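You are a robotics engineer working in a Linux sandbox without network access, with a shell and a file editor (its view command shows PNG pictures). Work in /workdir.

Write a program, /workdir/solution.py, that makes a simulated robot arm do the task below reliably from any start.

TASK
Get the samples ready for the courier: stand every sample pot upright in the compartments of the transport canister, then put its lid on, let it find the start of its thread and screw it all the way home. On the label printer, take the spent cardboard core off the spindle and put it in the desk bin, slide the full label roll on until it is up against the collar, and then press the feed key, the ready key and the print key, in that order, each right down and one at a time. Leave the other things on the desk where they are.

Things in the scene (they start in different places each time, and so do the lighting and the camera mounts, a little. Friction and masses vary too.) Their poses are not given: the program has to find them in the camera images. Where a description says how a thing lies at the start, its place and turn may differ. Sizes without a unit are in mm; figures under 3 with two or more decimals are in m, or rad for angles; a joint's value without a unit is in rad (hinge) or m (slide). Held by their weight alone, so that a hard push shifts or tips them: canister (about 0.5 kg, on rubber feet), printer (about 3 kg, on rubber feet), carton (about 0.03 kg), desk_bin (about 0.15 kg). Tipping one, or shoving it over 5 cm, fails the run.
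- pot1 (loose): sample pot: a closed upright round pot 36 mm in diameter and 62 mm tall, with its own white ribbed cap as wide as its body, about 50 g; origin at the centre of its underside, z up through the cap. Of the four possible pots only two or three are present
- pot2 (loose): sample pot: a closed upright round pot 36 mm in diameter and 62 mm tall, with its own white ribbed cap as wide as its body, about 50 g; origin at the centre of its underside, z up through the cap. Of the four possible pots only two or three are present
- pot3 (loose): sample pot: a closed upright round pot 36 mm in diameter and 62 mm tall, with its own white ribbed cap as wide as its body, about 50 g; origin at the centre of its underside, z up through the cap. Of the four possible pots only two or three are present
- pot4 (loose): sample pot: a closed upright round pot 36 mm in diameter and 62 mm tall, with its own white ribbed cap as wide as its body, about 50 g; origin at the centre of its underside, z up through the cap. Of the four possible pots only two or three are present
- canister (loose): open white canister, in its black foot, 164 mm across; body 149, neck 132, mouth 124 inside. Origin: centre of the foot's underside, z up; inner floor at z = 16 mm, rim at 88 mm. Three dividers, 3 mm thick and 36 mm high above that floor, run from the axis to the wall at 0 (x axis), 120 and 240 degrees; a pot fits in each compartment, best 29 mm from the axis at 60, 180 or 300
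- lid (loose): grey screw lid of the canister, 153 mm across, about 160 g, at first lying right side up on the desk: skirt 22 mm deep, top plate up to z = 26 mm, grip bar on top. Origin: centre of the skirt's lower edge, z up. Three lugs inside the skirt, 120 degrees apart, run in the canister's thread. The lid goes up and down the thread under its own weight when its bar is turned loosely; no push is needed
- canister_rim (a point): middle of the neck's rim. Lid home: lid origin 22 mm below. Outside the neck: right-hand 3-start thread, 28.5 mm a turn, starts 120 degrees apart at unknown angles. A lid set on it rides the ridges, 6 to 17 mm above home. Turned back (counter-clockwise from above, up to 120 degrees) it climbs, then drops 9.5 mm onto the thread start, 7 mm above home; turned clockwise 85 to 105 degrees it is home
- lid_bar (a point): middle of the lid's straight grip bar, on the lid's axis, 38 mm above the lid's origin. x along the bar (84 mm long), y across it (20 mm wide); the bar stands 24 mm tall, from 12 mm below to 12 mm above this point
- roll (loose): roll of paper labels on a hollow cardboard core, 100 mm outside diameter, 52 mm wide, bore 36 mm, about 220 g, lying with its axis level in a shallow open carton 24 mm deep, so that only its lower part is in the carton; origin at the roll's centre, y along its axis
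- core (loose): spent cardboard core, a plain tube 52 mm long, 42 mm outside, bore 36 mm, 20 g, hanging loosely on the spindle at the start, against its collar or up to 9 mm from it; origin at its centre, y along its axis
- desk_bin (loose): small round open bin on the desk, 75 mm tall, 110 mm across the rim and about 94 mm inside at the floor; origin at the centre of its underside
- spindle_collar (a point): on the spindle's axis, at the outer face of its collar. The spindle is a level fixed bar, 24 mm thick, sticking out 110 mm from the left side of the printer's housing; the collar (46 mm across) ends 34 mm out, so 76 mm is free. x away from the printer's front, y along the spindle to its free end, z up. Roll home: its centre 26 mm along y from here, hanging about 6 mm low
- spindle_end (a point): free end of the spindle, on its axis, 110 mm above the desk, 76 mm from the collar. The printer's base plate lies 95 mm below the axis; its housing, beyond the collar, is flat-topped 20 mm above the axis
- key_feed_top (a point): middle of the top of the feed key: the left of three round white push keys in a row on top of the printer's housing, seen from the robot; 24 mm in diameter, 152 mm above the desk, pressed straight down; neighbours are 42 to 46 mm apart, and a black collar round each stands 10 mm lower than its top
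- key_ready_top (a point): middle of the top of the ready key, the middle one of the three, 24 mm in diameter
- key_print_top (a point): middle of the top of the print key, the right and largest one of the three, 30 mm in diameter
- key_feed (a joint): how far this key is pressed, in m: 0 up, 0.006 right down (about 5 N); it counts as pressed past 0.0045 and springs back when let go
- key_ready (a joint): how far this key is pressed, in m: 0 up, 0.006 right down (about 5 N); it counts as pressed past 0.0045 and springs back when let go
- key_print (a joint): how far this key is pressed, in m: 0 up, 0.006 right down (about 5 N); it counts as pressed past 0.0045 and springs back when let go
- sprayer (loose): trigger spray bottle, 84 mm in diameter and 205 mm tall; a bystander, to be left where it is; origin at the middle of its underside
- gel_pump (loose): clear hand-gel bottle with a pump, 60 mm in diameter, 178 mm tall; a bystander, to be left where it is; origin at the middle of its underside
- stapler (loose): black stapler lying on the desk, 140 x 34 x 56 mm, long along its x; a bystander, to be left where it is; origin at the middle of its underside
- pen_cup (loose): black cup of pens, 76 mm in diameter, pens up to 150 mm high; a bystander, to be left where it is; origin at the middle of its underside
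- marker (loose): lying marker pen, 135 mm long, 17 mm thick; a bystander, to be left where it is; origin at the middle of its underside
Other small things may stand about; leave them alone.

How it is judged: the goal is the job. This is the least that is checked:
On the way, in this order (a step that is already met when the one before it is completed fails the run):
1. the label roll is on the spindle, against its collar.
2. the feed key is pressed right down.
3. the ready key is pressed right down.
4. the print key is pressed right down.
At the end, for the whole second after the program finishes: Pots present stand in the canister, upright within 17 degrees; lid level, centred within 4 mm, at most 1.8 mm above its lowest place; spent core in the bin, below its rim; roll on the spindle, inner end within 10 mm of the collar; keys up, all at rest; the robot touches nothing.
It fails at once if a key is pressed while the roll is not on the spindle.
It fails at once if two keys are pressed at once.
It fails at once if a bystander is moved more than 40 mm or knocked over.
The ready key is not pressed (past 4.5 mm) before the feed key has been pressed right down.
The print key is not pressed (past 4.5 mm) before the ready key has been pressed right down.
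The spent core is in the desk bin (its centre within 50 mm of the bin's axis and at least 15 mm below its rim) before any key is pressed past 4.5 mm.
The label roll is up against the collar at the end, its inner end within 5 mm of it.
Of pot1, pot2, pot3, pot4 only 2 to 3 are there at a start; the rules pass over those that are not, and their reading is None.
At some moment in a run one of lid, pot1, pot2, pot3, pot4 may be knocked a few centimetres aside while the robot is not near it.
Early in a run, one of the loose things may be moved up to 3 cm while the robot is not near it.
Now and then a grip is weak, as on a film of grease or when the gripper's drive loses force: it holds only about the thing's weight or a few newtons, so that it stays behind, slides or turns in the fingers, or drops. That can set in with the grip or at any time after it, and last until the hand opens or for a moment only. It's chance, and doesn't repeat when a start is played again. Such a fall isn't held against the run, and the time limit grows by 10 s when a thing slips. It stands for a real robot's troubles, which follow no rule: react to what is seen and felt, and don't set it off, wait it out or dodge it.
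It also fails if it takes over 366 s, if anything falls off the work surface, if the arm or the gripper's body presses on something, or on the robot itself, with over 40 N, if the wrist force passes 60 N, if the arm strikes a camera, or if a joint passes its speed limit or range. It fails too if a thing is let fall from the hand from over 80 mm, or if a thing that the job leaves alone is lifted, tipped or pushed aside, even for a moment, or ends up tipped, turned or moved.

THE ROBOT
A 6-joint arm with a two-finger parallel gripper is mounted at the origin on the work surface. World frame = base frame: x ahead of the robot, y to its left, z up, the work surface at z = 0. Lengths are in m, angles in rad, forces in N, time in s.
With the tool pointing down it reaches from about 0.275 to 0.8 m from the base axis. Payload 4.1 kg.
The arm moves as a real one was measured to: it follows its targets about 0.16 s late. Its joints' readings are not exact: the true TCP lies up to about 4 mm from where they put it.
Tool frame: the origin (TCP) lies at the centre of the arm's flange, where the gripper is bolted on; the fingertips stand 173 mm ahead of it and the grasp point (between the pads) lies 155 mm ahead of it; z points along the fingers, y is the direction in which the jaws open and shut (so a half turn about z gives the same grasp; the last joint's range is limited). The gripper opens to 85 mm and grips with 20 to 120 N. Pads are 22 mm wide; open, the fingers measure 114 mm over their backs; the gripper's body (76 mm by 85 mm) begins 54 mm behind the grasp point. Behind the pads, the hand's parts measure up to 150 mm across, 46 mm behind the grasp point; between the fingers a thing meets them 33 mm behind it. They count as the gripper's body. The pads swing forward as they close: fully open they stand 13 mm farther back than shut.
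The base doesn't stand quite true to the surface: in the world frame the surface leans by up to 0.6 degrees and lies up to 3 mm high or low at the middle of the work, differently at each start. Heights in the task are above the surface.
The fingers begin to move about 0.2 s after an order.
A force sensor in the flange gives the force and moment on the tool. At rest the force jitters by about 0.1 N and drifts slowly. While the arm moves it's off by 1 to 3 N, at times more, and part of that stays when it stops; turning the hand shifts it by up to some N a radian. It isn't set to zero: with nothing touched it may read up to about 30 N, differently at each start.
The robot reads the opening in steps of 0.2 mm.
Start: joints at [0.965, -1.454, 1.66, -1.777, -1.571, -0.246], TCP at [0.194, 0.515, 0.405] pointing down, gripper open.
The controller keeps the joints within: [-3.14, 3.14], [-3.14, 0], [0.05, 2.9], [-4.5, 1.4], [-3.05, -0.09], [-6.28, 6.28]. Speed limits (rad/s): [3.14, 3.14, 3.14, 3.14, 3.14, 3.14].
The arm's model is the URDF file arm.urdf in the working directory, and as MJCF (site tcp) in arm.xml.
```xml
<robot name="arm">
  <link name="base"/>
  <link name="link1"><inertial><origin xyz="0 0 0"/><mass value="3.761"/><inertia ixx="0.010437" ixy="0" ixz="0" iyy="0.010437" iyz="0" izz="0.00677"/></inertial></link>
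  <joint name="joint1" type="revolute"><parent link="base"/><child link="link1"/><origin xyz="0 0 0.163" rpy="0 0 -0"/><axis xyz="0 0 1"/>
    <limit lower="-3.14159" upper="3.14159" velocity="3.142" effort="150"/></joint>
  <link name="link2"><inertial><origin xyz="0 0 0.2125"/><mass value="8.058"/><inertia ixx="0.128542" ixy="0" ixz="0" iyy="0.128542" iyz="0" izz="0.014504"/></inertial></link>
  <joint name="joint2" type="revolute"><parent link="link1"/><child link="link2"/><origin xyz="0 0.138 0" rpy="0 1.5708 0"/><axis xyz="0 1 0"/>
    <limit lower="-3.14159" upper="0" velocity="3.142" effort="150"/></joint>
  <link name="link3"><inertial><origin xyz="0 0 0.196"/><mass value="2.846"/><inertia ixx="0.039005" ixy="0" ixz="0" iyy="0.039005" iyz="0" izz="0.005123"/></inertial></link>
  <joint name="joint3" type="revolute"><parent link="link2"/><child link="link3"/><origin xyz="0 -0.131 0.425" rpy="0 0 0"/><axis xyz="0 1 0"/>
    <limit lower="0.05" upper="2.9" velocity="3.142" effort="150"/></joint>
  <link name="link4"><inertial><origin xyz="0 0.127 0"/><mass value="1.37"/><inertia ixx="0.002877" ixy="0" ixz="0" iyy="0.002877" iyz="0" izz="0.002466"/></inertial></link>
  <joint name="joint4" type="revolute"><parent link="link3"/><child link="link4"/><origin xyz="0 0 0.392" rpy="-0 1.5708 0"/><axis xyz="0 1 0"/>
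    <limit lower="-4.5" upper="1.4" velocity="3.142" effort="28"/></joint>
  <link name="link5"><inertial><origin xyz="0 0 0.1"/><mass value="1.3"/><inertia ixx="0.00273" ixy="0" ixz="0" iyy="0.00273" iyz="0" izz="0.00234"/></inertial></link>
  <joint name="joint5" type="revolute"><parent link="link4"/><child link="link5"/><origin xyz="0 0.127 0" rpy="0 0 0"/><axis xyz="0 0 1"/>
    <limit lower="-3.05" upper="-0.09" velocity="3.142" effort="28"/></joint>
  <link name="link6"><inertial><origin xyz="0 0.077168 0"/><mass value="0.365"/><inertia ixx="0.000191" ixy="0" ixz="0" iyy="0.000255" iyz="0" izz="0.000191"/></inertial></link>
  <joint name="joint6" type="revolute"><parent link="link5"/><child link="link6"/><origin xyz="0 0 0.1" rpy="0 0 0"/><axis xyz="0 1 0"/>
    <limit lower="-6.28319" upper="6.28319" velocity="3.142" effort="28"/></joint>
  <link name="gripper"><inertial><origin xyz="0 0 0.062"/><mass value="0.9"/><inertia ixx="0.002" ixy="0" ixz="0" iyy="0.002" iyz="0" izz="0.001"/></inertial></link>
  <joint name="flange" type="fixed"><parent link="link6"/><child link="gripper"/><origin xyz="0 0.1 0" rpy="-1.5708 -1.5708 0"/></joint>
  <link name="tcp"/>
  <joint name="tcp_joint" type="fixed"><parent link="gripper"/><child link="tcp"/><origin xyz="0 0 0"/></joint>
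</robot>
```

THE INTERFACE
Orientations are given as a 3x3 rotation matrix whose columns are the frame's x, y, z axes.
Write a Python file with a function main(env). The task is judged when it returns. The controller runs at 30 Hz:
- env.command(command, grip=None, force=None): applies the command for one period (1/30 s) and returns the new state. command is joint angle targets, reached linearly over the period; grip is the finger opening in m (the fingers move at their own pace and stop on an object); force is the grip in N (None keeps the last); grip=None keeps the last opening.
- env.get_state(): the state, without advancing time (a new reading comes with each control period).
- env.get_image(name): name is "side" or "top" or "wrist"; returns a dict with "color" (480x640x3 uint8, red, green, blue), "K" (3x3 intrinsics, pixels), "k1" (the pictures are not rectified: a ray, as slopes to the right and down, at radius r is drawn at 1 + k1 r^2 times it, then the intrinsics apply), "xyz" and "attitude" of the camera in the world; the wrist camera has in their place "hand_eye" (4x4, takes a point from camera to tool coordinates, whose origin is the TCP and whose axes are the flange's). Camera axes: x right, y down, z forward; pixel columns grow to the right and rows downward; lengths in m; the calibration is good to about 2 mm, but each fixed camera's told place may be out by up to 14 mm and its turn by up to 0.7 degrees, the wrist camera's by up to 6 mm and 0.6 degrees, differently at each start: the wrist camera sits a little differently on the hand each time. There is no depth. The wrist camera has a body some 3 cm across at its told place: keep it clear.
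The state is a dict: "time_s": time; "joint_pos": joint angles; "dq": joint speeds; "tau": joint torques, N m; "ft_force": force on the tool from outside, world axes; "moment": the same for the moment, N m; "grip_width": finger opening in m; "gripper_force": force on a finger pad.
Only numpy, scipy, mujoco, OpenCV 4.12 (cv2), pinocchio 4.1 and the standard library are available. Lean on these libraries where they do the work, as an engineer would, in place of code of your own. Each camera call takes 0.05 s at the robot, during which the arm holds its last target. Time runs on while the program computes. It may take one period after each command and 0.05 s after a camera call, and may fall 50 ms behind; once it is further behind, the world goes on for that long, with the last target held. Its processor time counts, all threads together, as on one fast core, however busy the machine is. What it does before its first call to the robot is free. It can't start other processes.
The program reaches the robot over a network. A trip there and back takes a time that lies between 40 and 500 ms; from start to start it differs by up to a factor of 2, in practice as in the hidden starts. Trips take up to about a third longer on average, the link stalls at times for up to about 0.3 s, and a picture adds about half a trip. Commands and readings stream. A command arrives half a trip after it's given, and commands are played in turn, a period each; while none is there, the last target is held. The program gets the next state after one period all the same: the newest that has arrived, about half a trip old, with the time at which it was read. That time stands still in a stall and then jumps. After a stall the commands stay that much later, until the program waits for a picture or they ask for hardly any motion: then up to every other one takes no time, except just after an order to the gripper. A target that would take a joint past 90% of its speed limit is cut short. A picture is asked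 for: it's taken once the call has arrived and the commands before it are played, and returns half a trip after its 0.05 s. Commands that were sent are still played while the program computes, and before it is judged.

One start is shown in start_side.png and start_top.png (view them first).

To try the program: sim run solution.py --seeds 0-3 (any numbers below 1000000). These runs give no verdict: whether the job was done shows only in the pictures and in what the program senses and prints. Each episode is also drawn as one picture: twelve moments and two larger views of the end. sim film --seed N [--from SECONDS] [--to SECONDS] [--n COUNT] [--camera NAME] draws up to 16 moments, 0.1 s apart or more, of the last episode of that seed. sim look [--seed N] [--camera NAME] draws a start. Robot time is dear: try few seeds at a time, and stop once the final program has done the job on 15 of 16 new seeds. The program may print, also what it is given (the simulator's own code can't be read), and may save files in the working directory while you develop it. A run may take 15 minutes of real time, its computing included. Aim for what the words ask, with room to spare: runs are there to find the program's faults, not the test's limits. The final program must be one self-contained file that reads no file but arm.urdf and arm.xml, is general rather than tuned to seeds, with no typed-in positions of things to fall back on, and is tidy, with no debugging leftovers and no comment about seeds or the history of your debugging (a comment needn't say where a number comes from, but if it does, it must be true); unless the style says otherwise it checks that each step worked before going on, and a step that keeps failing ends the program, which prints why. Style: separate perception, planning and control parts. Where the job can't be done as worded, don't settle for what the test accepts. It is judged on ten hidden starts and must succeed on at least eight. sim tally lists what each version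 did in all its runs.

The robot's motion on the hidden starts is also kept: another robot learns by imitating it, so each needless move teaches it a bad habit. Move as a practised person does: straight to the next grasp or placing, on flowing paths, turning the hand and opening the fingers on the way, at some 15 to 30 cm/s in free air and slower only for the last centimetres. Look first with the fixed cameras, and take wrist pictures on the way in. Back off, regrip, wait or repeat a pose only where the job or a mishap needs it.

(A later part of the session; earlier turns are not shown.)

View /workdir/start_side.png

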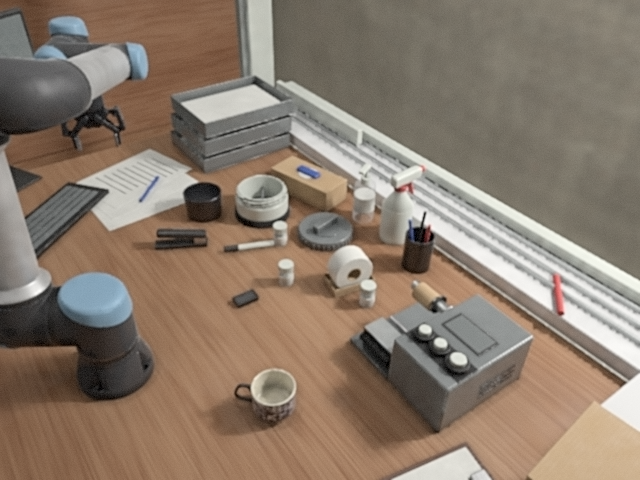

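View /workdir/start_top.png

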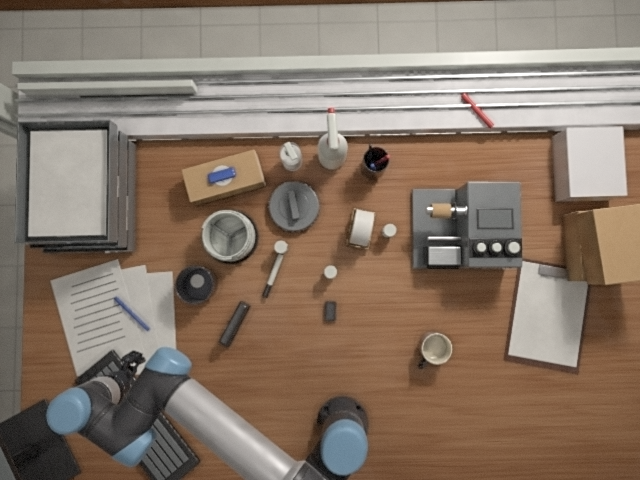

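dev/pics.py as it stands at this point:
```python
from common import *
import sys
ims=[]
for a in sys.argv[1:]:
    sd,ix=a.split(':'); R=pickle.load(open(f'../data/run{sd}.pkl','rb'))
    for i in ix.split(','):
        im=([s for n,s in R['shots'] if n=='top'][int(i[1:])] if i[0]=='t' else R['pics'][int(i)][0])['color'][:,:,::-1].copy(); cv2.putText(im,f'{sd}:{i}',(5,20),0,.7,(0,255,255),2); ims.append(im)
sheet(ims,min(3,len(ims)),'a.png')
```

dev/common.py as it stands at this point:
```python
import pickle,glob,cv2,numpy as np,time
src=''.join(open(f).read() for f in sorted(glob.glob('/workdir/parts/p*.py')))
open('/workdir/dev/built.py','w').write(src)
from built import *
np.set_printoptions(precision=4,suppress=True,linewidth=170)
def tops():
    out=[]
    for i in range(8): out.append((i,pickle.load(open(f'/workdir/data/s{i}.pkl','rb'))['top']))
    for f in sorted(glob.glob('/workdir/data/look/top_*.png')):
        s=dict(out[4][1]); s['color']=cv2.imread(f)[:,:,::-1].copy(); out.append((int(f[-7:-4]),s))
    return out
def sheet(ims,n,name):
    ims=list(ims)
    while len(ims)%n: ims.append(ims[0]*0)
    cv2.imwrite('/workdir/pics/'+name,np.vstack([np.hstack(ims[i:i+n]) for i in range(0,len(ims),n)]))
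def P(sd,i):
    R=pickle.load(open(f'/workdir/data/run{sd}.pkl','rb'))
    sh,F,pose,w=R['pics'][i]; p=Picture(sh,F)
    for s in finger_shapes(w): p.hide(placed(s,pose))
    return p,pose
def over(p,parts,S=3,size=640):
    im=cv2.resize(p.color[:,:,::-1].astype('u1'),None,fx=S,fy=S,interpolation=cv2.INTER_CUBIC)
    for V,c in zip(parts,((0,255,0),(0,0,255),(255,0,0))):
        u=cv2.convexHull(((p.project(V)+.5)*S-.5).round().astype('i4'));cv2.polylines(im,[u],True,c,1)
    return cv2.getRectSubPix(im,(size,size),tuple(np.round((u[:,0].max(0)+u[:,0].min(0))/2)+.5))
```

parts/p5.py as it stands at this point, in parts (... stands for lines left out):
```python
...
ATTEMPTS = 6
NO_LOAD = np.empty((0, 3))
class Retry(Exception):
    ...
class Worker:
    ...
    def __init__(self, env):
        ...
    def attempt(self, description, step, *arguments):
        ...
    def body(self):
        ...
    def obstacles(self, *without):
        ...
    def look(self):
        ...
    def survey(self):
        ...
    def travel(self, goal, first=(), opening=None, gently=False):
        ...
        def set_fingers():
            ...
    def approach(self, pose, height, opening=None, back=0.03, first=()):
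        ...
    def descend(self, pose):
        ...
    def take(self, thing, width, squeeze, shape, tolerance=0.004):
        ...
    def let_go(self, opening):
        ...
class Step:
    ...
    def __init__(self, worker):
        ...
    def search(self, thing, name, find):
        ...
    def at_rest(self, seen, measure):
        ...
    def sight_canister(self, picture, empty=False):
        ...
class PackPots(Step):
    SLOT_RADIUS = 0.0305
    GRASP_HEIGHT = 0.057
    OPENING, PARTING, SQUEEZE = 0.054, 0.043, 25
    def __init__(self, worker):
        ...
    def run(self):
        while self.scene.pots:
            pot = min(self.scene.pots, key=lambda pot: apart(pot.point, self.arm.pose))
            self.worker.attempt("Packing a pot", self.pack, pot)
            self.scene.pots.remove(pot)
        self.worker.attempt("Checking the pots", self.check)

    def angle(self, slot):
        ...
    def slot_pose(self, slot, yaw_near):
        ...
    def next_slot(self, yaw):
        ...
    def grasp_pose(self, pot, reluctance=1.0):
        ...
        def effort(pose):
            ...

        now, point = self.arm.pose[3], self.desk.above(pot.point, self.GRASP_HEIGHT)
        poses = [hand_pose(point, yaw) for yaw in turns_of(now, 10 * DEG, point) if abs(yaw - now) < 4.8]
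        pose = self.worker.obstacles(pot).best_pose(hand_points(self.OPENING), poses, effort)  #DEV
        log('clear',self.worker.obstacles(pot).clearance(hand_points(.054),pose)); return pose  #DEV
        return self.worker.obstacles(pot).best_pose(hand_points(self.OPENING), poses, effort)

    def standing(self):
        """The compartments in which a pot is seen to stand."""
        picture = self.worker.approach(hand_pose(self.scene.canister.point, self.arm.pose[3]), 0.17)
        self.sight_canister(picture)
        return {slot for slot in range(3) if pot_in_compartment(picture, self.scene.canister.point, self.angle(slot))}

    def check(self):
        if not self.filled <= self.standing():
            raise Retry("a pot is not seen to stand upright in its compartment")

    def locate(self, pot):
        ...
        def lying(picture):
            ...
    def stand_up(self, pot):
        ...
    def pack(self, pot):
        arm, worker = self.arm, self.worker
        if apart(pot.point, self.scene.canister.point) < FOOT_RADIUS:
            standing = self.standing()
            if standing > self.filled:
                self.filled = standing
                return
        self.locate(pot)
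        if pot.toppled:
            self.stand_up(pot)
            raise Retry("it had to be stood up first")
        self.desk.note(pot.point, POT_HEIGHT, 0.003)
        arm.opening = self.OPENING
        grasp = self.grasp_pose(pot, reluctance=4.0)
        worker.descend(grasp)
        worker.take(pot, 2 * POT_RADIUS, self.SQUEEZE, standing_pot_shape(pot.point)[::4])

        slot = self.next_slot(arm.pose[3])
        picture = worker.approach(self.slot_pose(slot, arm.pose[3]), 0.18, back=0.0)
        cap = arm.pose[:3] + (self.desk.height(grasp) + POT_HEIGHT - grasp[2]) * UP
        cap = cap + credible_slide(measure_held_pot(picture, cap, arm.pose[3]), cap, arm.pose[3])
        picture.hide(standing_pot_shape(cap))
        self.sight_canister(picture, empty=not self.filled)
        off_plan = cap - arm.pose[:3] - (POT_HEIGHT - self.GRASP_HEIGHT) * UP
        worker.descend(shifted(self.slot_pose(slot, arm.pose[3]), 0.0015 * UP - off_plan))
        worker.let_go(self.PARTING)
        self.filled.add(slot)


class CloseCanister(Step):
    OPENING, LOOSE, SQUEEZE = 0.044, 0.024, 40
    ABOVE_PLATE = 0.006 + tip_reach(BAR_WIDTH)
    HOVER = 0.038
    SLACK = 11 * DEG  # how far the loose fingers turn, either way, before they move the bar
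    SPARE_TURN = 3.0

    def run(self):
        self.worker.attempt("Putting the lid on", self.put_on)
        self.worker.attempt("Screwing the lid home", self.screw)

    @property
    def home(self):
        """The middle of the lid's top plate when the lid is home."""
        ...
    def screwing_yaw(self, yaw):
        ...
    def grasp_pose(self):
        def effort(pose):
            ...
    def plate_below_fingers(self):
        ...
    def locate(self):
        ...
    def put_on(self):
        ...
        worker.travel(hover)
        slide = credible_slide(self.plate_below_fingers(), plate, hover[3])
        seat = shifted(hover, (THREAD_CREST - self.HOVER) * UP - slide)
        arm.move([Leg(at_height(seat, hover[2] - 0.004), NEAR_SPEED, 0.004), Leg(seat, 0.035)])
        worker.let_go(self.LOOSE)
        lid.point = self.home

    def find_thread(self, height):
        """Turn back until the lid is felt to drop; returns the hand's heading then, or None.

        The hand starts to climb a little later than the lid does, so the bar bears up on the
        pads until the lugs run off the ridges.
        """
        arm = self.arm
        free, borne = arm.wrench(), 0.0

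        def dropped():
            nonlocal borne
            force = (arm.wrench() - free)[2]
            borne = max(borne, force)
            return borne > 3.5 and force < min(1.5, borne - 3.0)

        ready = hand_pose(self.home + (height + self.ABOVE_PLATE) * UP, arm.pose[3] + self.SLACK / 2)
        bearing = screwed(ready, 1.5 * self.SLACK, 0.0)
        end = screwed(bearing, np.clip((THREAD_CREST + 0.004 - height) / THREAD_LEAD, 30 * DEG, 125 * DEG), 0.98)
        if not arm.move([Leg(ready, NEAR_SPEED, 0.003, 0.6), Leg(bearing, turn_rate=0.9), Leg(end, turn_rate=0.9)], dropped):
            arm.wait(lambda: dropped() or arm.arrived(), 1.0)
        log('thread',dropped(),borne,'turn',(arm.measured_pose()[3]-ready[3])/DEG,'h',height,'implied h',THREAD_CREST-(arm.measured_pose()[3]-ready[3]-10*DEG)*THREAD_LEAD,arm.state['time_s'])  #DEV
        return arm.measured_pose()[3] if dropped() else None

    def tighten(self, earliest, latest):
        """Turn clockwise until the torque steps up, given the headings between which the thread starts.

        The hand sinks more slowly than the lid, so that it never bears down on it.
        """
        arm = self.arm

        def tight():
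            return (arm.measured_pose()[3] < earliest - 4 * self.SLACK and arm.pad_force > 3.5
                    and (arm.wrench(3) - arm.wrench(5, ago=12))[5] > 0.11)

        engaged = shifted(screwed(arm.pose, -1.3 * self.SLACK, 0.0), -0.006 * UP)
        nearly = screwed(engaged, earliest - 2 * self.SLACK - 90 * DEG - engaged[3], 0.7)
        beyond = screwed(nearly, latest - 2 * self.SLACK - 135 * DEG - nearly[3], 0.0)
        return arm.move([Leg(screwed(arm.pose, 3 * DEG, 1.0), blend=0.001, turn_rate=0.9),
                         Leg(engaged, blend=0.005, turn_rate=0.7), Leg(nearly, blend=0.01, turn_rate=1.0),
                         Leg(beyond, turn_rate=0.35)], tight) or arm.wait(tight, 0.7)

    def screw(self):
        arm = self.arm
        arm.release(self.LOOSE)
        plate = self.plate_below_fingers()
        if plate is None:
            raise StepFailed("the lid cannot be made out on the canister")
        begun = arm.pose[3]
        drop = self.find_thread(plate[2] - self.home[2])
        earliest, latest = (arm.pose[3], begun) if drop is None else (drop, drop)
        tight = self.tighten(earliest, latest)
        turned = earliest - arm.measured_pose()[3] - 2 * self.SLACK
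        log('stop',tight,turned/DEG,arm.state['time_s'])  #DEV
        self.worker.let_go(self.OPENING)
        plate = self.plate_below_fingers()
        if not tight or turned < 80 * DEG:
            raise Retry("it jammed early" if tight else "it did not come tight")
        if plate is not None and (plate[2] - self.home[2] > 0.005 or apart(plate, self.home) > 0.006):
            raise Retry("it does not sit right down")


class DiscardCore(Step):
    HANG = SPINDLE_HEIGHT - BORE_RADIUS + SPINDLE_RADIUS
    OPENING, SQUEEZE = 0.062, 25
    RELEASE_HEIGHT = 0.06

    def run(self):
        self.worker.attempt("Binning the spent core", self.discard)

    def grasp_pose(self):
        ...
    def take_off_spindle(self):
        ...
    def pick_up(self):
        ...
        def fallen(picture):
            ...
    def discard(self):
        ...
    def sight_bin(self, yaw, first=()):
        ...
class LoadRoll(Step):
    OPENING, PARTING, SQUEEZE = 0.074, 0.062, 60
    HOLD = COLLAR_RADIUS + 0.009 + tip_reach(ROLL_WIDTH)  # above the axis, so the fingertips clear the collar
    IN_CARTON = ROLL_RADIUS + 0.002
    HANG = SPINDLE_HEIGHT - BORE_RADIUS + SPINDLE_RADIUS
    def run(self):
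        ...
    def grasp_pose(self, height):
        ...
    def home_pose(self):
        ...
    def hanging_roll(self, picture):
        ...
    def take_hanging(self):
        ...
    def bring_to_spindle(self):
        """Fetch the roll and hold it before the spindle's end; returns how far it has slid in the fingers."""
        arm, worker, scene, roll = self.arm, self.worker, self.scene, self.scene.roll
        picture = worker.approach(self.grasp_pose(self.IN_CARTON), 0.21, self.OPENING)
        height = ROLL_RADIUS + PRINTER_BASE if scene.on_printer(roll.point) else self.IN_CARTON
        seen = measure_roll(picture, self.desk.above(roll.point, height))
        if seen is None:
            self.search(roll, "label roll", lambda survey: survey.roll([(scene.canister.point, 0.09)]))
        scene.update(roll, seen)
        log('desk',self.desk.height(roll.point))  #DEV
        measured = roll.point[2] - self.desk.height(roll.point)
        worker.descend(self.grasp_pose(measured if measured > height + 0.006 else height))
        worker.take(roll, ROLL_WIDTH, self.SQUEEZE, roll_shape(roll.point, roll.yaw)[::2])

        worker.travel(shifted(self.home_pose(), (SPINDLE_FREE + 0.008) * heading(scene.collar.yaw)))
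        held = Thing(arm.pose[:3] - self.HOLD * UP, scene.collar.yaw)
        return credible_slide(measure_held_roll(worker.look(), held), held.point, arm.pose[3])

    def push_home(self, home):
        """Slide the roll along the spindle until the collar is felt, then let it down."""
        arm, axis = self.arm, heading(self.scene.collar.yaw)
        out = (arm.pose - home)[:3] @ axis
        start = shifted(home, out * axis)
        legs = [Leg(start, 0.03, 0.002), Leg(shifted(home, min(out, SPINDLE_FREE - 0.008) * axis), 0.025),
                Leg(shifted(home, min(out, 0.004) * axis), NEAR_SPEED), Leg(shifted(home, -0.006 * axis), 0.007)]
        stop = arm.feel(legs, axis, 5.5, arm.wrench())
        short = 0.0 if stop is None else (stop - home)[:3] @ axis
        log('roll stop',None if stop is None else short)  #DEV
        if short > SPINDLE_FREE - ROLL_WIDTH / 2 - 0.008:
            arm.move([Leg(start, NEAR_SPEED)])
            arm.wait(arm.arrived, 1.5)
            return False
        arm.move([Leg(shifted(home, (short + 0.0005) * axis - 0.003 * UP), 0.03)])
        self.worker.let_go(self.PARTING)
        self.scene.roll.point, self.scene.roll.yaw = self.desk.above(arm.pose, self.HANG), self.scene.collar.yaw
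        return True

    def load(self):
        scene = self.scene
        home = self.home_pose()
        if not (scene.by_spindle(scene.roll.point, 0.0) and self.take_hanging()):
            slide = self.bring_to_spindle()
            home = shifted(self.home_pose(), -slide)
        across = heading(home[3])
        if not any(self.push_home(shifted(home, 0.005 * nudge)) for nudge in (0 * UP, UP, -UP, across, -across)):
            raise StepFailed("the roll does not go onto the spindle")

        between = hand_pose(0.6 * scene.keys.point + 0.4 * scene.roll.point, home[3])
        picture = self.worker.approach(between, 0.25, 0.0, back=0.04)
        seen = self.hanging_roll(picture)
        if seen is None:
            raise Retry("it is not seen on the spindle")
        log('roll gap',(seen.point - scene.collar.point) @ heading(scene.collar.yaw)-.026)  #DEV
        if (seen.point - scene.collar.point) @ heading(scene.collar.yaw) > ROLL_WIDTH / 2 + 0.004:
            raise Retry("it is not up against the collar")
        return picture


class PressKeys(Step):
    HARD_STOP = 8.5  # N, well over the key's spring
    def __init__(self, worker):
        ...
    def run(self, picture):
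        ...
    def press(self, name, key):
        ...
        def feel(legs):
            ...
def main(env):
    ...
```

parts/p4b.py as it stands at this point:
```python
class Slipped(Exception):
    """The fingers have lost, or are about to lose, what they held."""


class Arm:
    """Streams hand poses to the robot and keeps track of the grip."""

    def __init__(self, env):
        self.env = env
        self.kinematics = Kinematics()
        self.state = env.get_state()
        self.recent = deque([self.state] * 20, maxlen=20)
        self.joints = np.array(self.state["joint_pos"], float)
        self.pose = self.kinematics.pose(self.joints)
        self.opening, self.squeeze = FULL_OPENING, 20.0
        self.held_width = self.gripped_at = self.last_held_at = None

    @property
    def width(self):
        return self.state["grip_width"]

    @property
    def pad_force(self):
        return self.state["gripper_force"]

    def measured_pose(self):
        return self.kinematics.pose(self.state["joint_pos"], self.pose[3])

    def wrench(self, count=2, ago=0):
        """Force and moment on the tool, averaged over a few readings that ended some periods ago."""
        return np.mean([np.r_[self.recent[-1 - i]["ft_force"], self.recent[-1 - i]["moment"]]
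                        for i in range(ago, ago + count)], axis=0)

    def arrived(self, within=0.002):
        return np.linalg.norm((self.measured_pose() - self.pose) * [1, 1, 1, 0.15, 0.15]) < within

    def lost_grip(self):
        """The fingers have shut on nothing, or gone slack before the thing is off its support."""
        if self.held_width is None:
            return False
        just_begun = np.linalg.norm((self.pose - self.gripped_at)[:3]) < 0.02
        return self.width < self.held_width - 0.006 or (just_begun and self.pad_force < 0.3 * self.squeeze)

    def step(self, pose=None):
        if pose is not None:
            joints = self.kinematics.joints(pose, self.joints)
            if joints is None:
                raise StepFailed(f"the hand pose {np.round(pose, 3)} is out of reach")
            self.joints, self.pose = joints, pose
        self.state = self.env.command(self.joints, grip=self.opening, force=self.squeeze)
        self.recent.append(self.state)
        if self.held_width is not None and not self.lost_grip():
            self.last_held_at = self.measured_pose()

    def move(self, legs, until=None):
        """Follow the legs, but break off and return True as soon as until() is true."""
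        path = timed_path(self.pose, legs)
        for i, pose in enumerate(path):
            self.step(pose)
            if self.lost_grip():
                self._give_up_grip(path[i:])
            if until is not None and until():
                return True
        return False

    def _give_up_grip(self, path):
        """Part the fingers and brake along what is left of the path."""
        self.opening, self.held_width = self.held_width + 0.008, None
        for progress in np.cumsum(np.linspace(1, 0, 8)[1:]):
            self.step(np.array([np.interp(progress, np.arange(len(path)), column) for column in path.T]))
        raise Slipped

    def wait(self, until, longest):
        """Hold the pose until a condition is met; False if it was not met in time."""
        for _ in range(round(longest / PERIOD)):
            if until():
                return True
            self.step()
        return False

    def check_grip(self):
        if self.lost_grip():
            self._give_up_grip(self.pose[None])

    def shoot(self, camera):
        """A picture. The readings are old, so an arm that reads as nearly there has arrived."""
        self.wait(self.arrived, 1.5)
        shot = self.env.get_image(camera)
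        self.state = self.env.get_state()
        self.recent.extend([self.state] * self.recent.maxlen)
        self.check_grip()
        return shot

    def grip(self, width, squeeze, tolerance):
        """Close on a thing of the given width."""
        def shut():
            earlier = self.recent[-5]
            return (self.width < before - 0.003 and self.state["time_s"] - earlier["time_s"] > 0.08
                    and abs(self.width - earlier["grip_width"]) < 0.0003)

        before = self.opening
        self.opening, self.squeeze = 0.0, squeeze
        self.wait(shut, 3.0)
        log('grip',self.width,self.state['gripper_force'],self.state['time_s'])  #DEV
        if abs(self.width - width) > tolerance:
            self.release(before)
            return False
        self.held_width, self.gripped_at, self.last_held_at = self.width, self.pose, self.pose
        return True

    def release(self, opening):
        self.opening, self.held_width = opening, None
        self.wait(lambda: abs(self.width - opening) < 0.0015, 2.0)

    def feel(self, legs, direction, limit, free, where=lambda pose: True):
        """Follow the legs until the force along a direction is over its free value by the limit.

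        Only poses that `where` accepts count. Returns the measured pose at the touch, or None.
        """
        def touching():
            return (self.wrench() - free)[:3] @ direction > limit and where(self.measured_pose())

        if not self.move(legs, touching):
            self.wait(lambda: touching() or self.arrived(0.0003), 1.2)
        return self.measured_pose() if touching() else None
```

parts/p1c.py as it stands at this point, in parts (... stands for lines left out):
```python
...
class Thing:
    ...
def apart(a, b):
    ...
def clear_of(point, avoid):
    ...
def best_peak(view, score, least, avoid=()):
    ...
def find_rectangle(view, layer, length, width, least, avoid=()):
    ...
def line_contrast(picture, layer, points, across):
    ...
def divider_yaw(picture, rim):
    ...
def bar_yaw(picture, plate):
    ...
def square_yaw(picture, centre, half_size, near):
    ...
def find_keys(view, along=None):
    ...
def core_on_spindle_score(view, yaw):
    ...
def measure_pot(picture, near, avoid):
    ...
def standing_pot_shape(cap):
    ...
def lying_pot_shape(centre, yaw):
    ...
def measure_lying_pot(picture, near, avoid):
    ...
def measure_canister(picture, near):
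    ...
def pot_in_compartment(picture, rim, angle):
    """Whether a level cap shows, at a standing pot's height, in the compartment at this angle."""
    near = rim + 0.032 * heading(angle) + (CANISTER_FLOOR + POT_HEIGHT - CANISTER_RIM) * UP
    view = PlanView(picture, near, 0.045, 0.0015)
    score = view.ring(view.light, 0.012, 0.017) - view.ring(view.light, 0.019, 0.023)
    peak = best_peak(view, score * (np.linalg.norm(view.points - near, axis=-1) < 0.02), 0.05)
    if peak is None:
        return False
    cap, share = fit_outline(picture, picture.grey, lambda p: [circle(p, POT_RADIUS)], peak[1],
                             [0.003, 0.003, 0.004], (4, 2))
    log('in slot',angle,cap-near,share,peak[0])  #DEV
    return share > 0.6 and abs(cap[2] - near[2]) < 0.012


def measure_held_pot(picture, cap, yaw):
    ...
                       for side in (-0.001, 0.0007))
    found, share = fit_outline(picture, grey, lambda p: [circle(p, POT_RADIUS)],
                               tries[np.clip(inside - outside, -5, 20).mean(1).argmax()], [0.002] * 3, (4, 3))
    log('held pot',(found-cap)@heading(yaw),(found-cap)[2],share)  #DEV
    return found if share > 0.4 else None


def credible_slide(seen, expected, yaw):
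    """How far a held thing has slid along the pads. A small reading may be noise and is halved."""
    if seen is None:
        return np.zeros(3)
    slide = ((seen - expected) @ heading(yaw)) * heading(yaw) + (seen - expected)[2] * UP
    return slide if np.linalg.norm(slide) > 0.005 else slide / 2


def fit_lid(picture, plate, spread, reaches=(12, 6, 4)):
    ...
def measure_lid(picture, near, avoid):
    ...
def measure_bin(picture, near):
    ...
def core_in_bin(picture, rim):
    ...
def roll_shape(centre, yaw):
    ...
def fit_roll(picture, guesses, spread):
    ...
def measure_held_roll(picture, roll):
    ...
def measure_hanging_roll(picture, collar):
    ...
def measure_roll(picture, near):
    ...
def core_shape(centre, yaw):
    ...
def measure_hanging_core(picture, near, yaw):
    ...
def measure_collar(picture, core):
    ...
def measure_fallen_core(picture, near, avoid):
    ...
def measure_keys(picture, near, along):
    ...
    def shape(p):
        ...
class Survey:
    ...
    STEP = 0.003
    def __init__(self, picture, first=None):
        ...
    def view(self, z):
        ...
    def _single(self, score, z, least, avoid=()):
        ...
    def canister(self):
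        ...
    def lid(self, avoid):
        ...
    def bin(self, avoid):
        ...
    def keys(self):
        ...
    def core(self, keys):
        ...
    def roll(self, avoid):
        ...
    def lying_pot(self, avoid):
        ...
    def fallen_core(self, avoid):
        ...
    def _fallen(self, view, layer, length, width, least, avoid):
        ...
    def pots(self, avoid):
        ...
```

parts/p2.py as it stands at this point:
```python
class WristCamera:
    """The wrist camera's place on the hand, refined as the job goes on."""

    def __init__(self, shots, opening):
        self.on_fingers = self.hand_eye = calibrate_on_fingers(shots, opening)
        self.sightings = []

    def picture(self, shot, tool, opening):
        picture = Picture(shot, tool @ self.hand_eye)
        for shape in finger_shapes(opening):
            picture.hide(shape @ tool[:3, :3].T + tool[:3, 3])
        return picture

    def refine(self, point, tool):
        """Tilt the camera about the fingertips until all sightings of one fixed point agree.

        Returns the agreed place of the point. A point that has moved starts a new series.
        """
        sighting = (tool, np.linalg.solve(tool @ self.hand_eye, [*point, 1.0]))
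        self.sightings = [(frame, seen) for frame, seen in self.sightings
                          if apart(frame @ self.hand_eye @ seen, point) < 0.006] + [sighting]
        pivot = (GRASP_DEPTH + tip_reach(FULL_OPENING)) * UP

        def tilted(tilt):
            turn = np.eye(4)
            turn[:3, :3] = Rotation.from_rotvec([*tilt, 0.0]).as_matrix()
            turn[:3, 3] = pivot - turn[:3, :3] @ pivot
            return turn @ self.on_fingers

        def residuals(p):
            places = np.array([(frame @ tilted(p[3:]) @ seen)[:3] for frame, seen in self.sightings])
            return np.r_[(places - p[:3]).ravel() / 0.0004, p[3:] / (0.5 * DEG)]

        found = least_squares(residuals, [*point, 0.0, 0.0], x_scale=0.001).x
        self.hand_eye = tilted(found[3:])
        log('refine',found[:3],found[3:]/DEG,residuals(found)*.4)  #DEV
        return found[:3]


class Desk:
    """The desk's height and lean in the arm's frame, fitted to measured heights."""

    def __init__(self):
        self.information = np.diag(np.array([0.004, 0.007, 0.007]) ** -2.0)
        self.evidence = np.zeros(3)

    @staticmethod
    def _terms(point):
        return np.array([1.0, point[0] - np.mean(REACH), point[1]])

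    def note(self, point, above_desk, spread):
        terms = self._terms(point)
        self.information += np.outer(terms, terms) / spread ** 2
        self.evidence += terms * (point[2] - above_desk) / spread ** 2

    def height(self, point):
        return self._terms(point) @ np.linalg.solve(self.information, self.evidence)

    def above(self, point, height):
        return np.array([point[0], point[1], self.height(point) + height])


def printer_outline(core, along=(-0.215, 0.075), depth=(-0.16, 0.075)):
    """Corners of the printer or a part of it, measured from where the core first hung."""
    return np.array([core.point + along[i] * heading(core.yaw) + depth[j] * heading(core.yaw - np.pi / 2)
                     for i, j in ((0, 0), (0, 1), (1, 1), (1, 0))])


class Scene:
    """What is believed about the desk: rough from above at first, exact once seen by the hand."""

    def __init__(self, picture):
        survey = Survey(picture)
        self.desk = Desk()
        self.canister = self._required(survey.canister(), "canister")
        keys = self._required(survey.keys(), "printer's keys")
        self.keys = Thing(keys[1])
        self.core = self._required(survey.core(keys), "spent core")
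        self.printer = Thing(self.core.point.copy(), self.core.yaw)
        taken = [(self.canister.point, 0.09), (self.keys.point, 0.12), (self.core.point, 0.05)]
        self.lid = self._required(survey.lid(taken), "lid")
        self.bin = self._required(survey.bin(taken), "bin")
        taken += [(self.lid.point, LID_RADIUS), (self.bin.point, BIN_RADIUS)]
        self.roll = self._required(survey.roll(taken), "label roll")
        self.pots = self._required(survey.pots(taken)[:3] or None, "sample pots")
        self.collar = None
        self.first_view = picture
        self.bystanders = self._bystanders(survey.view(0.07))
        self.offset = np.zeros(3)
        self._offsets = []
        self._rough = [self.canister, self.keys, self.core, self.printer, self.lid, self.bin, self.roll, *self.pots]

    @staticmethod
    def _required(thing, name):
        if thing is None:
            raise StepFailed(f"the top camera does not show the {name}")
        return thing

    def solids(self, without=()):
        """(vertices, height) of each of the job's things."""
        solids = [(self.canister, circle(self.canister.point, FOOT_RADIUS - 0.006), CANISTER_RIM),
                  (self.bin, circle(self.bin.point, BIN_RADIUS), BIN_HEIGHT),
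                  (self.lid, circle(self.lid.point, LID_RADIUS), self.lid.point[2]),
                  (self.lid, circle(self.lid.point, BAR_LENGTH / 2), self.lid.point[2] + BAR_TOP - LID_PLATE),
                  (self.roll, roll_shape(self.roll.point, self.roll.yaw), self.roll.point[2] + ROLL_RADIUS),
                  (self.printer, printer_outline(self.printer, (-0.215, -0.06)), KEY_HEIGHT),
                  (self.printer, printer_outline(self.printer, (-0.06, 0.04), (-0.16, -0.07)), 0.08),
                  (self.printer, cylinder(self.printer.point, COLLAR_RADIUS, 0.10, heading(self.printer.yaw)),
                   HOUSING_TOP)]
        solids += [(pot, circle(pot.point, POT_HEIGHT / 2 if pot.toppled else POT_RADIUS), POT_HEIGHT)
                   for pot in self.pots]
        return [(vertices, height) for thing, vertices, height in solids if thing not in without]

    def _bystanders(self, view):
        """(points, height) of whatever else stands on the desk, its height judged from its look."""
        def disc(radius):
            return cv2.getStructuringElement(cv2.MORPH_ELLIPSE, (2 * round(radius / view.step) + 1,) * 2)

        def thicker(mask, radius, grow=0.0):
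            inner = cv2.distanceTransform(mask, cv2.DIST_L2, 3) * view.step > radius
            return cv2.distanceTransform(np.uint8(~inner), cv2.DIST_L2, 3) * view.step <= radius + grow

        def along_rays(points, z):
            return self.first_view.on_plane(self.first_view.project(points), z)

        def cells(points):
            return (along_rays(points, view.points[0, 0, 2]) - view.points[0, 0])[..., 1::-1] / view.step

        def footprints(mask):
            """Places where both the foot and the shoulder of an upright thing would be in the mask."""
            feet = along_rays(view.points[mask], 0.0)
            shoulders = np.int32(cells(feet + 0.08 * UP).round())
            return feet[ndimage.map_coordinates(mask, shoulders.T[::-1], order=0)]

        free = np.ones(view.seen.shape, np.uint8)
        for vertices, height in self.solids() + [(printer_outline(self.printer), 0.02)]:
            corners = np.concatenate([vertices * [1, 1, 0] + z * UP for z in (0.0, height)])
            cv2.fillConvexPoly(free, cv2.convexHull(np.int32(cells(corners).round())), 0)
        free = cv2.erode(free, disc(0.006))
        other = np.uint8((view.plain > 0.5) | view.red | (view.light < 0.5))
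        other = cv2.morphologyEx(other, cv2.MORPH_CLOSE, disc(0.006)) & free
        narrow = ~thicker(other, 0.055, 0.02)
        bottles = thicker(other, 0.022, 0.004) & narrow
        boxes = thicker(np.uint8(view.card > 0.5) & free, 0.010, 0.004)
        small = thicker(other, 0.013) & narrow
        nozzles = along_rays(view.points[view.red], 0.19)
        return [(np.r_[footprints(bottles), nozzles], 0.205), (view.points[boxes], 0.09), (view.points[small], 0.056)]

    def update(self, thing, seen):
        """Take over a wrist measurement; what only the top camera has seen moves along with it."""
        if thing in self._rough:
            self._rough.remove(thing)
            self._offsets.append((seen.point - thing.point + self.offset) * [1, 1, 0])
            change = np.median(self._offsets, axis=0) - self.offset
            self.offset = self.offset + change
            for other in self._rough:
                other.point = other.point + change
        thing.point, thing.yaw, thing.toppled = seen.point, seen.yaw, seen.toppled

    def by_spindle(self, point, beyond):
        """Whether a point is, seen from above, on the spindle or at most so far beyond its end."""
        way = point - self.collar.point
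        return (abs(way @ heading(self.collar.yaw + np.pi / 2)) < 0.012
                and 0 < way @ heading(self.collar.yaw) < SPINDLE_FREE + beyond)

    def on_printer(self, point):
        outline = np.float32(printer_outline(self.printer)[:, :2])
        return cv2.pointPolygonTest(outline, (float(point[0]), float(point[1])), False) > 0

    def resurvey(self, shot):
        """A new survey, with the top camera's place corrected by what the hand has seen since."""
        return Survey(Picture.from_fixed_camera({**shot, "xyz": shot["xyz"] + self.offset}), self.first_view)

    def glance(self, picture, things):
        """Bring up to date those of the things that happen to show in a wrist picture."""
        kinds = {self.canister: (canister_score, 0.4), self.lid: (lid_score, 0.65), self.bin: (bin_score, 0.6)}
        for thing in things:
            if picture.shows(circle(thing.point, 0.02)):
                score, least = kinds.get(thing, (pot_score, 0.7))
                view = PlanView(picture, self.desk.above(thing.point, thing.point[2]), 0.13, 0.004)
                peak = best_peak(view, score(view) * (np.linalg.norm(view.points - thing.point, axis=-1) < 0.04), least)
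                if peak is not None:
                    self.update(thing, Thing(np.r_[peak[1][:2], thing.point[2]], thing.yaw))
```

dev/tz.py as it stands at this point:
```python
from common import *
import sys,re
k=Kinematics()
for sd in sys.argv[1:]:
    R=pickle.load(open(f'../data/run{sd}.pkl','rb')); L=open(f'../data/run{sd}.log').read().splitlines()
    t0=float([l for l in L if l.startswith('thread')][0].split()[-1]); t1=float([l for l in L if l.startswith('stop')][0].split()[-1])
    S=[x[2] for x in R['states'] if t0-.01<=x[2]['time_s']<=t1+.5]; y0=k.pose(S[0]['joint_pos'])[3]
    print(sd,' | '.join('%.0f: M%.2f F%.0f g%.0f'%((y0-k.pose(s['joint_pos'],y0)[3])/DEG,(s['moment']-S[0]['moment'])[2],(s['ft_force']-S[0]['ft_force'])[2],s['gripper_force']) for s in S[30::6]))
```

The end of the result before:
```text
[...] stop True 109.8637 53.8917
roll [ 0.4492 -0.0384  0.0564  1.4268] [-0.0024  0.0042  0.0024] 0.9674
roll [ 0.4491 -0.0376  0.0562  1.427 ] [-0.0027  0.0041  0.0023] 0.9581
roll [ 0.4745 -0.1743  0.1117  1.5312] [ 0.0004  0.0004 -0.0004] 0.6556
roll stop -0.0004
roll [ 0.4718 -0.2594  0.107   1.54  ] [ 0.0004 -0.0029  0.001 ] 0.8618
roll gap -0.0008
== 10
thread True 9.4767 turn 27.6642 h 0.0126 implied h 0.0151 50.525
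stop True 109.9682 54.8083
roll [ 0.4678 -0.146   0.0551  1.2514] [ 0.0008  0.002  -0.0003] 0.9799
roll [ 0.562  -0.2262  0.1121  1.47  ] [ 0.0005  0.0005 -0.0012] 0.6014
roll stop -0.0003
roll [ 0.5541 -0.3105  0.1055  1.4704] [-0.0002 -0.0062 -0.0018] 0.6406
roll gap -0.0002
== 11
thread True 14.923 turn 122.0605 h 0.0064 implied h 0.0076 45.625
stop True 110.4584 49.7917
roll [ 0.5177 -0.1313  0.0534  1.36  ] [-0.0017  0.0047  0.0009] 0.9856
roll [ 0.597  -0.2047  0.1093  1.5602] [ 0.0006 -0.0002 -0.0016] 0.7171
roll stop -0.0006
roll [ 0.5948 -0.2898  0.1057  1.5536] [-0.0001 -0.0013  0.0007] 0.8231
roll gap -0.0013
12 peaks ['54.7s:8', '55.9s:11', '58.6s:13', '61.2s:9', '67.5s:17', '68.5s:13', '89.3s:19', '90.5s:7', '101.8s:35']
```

```bash
cd /workdir/dev; python tz.py 12 10; python pics.py 6:14,15 7:16 12:6,13 5:13
```

View /workdir/pics/a.png

```text
12 -13: M-0.09 F1 g0 | -3: M-0.00 F1 g0 | 8: M0.08 F1 g1 | 20: M0.02 F1 g1 | 31: M-0.06 F-0 g0 | 42: M-0.15 F1 g0 | 54: M-0.25 F-0 g0 | 65: M-0.40 F-0 g1 | 77: M-0.58 F-0 g0 | 88: M-0.76 F0 g0 | 100: M-0.97 F0 g0 | 110: M-1.13 F1 g0 | 116: M-1.24 F0 g1 | 121: M-1.31 F1 g1 | 125: M-1.36 F2 g1 | 129: M-1.45 F1 g1 | 133: M-1.29 F1 g5 | 137: M-1.30 F1 g6 | 141: M-1.38 F0 g5 | 145: M-1.42 F1 g5 | 149: M-1.48 F1 g5 | 153: M-1.54 F0 g5 | 156: M-1.54 F1 g5 | 157: M-1.56 F1 g5 | 157: M-1.56 F1 g5 | 157: M-1.55 F1 g5 | 157: M-1.55 F1 g5
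10 -18: M0.27 F-1 g0 | -9: M0.14 F-0 g0 | 2: M0.00 F-1 g0 | 13: M-0.06 F-0 g1 | 25: M-0.16 F-1 g0 | 36: M-0.15 F-2 g0 | 48: M-0.15 F-1 g0 | 59: M-0.07 F-2 g0 | 71: M0.05 F-2 g0 | 82: M0.23 F-2 g0 | 93: M0.44 F-2 g0 | 105: M0.64 F-2 g0 | 113: M0.81 F-1 g1 | 118: M0.89 F-1 g1 | 123: M1.01 F-1 g1 | 127: M1.10 F-1 g1 | 130: M1.19 F-1 g1 | 134: M1.44 F-1 g5 | 138: M1.47 F-2 g5
```

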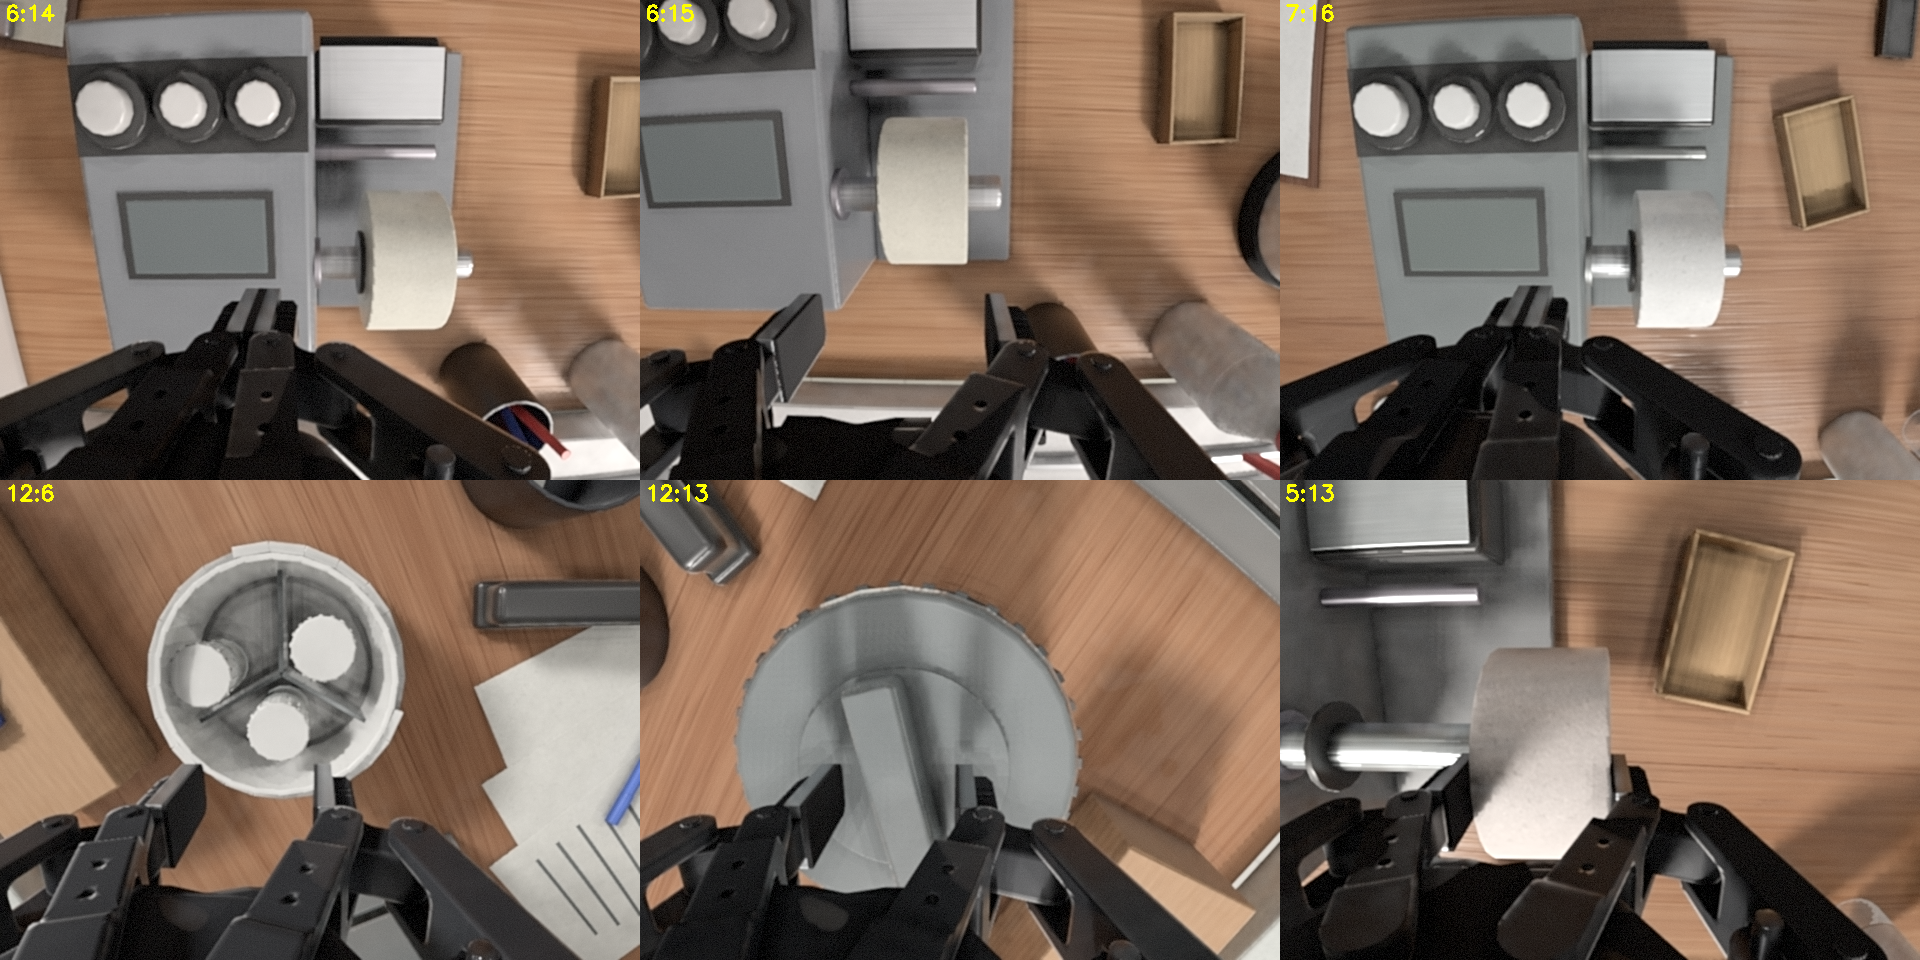

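```bash
cd /workdir; python - <<'E'
s=open('parts/p5.py').read()
a=s.index("    def find_thread"); b=s.index("class DiscardCore")
s=s[:a]+'''    def find_thread(self, height):
        """Turn back until the lid is felt to drop; returns the hand's heading then, or None.

        The hand starts to climb a little later than the lid does, so the bar bears up on the
        pads until the lugs run off the ridges.
        """
        arm = self.arm

        def dropped():
            return ((arm.wrench(3, ago=4) - arm.wrench())[2] > 3.0 and arm.pad_force() < 2.5
                    and arm.measured_pose()[3] > ready[3] + self.SLACK / 2)

        ready = hand_pose(self.home + (height + self.ABOVE_PLATE) * UP, arm.pose[3] + self.SLACK / 2)
        bearing = screwed(ready, 1.6 * self.SLACK, 0.0)
        end = screwed(bearing, np.clip((THREAD_CREST + 0.004 - height) / THREAD_LEAD, 30 * DEG, 130 * DEG), 0.98)
        felt = arm.move([Leg(ready, NEAR_SPEED, 0.003, 0.6), Leg(bearing, turn_rate=0.9), Leg(end, turn_rate=0.9)],
                        dropped) or arm.wait(dropped, 0.6)
        log('thread',felt,arm.wrench(3,4)[2]-arm.wrench()[2],'turn',(arm.measured_pose()[3]-ready[3])/DEG,'h',height,'implied h',THREAD_CREST-(arm.measured_pose()[3]-ready[3]-10*DEG)*THREAD_LEAD,arm.state['time_s'])  #DEV
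        return arm.measured_pose()[3] if felt else None

    def tighten(self, earliest, latest):
        """Turn clockwise until the lid resists, given the headings between which the thread starts.

        The hand sinks more slowly than the lid, so that it never bears down on it. The torque is
        read from the pads, because the wrist sensor's zero shifts as the hand turns.
        Returns whether the lid first ran freely and then came tight.
        """
        arm, drag = self.arm, []

        def tight():
            turned = earliest - 2 * self.SLACK - arm.measured_pose()[3]
            if 55 * DEG < turned < 80 * DEG:
                drag.append(arm.pad_force())
            return turned > 100 * DEG and arm.pad_force(3) > self.TIGHT

        def turn_to(pose, yaw, follow, sink=0.0):
            pose = screwed(pose, yaw - pose[3], follow)
            return at_height(pose, max(pose[2] - sink, self.home[2] + self.ABOVE_PLATE))

        engaged = turn_to(arm.pose, arm.pose[3] - 1.3 * self.SLACK, 0.0, sink=0.006)
        nearly = turn_to(engaged, earliest - 2 * self.SLACK - 92 * DEG, 0.7)
        beyond = turn_to(nearly, latest - 2 * self.SLACK - 130 * DEG, 0.0)
        stopped = arm.move([Leg(screwed(arm.pose, 3 * DEG, 1.0), blend=0.001, turn_rate=0.9),
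                            Leg(engaged, blend=0.005, turn_rate=0.7), Leg(nearly, blend=0.01, turn_rate=1.0),
                            Leg(beyond, turn_rate=0.3)], tight) or arm.wait(tight, 0.7)
        log('stop',stopped,np.median(drag),(earliest - 2 * self.SLACK - arm.measured_pose()[3])/DEG,arm.state['time_s'])  #DEV
        return stopped and min(drag, default=0.0) < self.TIGHT

    def screw(self):
        arm = self.arm
        arm.release(self.LOOSE)
        plate = self.plate_below_fingers()
        if plate is None:
            raise Retry("the lid cannot be made out on the canister")
        begun = arm.pose[3]
        drop = self.find_thread(max(plate[2] - self.home[2], THREAD_START))
        tight = self.tighten(*((arm.pose[3], begun) if drop is None else (drop, drop)))
        self.worker.let_go(self.OPENING)
        plate = self.plate_below_fingers()
        if not (tight if plate is None else plate[2] - self.home[2] < (0.006 if tight else 0.0015)):
            raise Retry("it has not gone right down")


'''+s[b:]
s=s.replace("    SPARE_TURN = 3.0\n","    SPARE_TURN = 3.0\n    TIGHT = 3.2  # N on a pad\n")
s=s.replace('''    def standing(self):
        """The compartments in which a pot is seen to stand."""
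        picture = self.worker.approach(hand_pose(self.scene.canister.point, self.arm.pose[3]), 0.17)''','''    def standing(self, yaw):
        """The compartments in which a pot is seen to stand."""
        picture = self.worker.approach(hand_pose(self.scene.canister.point, yaw), 0.17)''')
s=s.replace('''        if not self.filled <= self.standing():
            raise Retry("a pot is not seen to stand upright in its compartment")
''','''        """See every pot standing, if need be from another side, where the shadows fall differently."""
        unseen, yaw = set(self.filled), self.arm.pose[3]
        for turn in (0.0, 1.0, 2.0):
            unseen -= self.standing(yaw - np.sign(yaw) * turn)
            if not unseen:
                return
        raise StepFailed("a pot does not stand upright in its compartment")
''').replace('self.worker.attempt("Checking the pots", self.check)','self.check()').replace("standing = self.standing()","standing = self.standing(arm.pose[3])")
s=s.replace('''        between = hand_pose(0.6 * scene.keys.point + 0.4 * scene.roll.point, home[3])
        picture = self.worker.approach(between, 0.25, 0.0, back=0.04)
''','''        over_collar = shifted(home, 0.03 * across - 0.045 * heading(scene.collar.yaw))
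        picture = self.worker.approach(over_collar, 0.27, opening=0.0, back=0.0)
''')
s=s.replace("Leg(shifted(home, -0.006 * axis), 0.007)]","Leg(shifted(home, -0.005 * axis), 0.005)]").replace("min(out, 0.004)","min(out, 0.003)").replace("axis, 5.5,","axis, 5.0,")
s=s.replace("held.point, arm.pose[3])","held.point, arm.pose[3], noise=0.007)")
open('parts/p5.py','w').write(s)
s=open('parts/p4b.py').read()
s=s.replace('''    @property
    def pad_force(self):
        return self.state["gripper_force"]
''','''    def pad_force(self, count=1):
        return np.mean([self.recent[-1 - i]["gripper_force"] for i in range(count)])
''').replace("self.pad_force <","self.pad_force() <")
open('parts/p4b.py','w').write(s)
s=open('parts/p1c.py').read()
s=s.replace("def credible_slide(seen, expected, yaw):","def credible_slide(seen, expected, yaw, noise=0.005):").replace("A small reading may be noise and is halved.","A reading within the noise counts only in part.").replace("> 0.005 else slide / 2","> noise else slide * 0.0025 / noise")
s=s.replace("< 0.02), 0.05)","< 0.024), 0.25)").replace("return share > 0.6 and abs(cap","return share > 0.42 and abs(cap")
open('parts/p1c.py','w').write(s)
s=open('parts/p2.py').read()
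s=s.replace("along=(-0.215, 0.075), depth=(-0.16, 0.075)","along=(-0.215, 0.068), depth=(-0.16, 0.082)")
open('parts/p2.py','w').write(s)
E
cd dev; cat > t13.py <<'E'
from common import *
import built; built.log=lambda *a:0
np.set_printoptions(precision=1)
for sd in range(1,12):
    L=open(f'../data/run{sd}.log').read().splitlines(); j=[i for i,l in enumerate(L) if l.startswith('roll stop')][0]
    i=int([l for l in L[:j] if l.startswith('look')][-1].split()[1]); p,pose=P(sd,i); c=pose[:3]-LoadRoll.HOLD*UP; y=pose[3]-np.pi/2; o=[]
    for lay,sg,sp in ((p.color[...,2].copy(),True,.005),(p.color[...,2].copy(),False,.005),(p.color[...,2].copy(),False,.0004),(p.color[...,2]+.5*p.pale,False,.0004)):
        B=np.array([heading(pose[3]),heading(y),UP])
        f=[fit_outline(p,lay,lambda q:[roll_shape(c+q[:3]@B,y+q[3])],[0,0,-d,0],[.005,sp,.005,.01],(10,5,3,3),signed=sg,keep=lambda P:P[:,2]>c[2]-.02) for d in (0,.007,.014)]
        x,s=max(f,key=lambda a:a[1]); o.append(f'{x[:3]*1e3} {s:.2f}')
    print(sd,*o,sep=' | ')
E
python t13.py
```

```text
1 | [-0.3 -0.5 -1.1] 1.00 | [-0.3 -0.5 -1.1] 1.00 | [-0.3 -0.3 -1. ] 0.99 | [-0.3 -0.3 -0.9] 0.99
2 | [-0.7 -0.2 -2.3] 0.68 | [-0.9 -0.4 -4.8] 0.77 | [-0.7 -0.1 -2.3] 0.78 | [-0.8 -0.1 -2.4] 0.76
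3 | [-0.4  0.2 -1.9] 0.73 | [-0.3  0.2 -1.6] 0.94 | [-0.3  0.1 -1.7] 0.95 | [-0.3  0.1 -1.7] 0.95
4 | [1.3 0.5 1.1] 0.61 | [0.3 0.4 0.1] 0.79 | [ 0.1  0.2 -0.2] 0.83 | [ 0.2  0.3 -0.1] 0.84
5 | [-1.8  0.4 -1.1] 0.56 | [-2.   0.5 -1. ] 0.84 | [-2.   0.2 -1.7] 0.80 | [-2.1  0.1 -2.5] 0.83
6 | [-0.3  0.4  0. ] 0.83 | [-0.2  0.4  0.2] 0.93 | [-0.2  0.3  0.2] 0.92 | [-0.2  0.3  0.2] 0.93
7 | [-0.4 -0.1 -1.6] 0.86 | [-0.4 -0.1 -1.6] 0.90 | [-0.4 -0.  -1.6] 0.90 | [-0.4 -0.1 -1.6] 0.93
8 | [0.3 1.1 1.1] 0.56 | [0.  0.6 0.6] 0.84 | [-0.1  0.4  0.2] 0.85 | [-0.1  0.4  0.3] 0.90
9 | [-0.1  0.5  0. ] 0.71 | [-0.4  0.4 -0.4] 0.69 | [-0.6  0.3 -0.7] 0.74 | [-0.5  0.3 -0.4] 0.76
10 | [-0.5  0.4 -1.3] 0.64 | [-0.6 -0.  -1.6] 0.97 | [-0.6 -0.  -1.6] 0.97 | [-0.5 -0.  -1.6] 0.95
11 | [-0.6 -0.2 -1.6] 0.74 | [-0.6 -0.2 -1.6] 0.84 | [-0.5 -0.1 -1.4] 0.84 | [-0.6 -0.1 -1.5] 0.86
```

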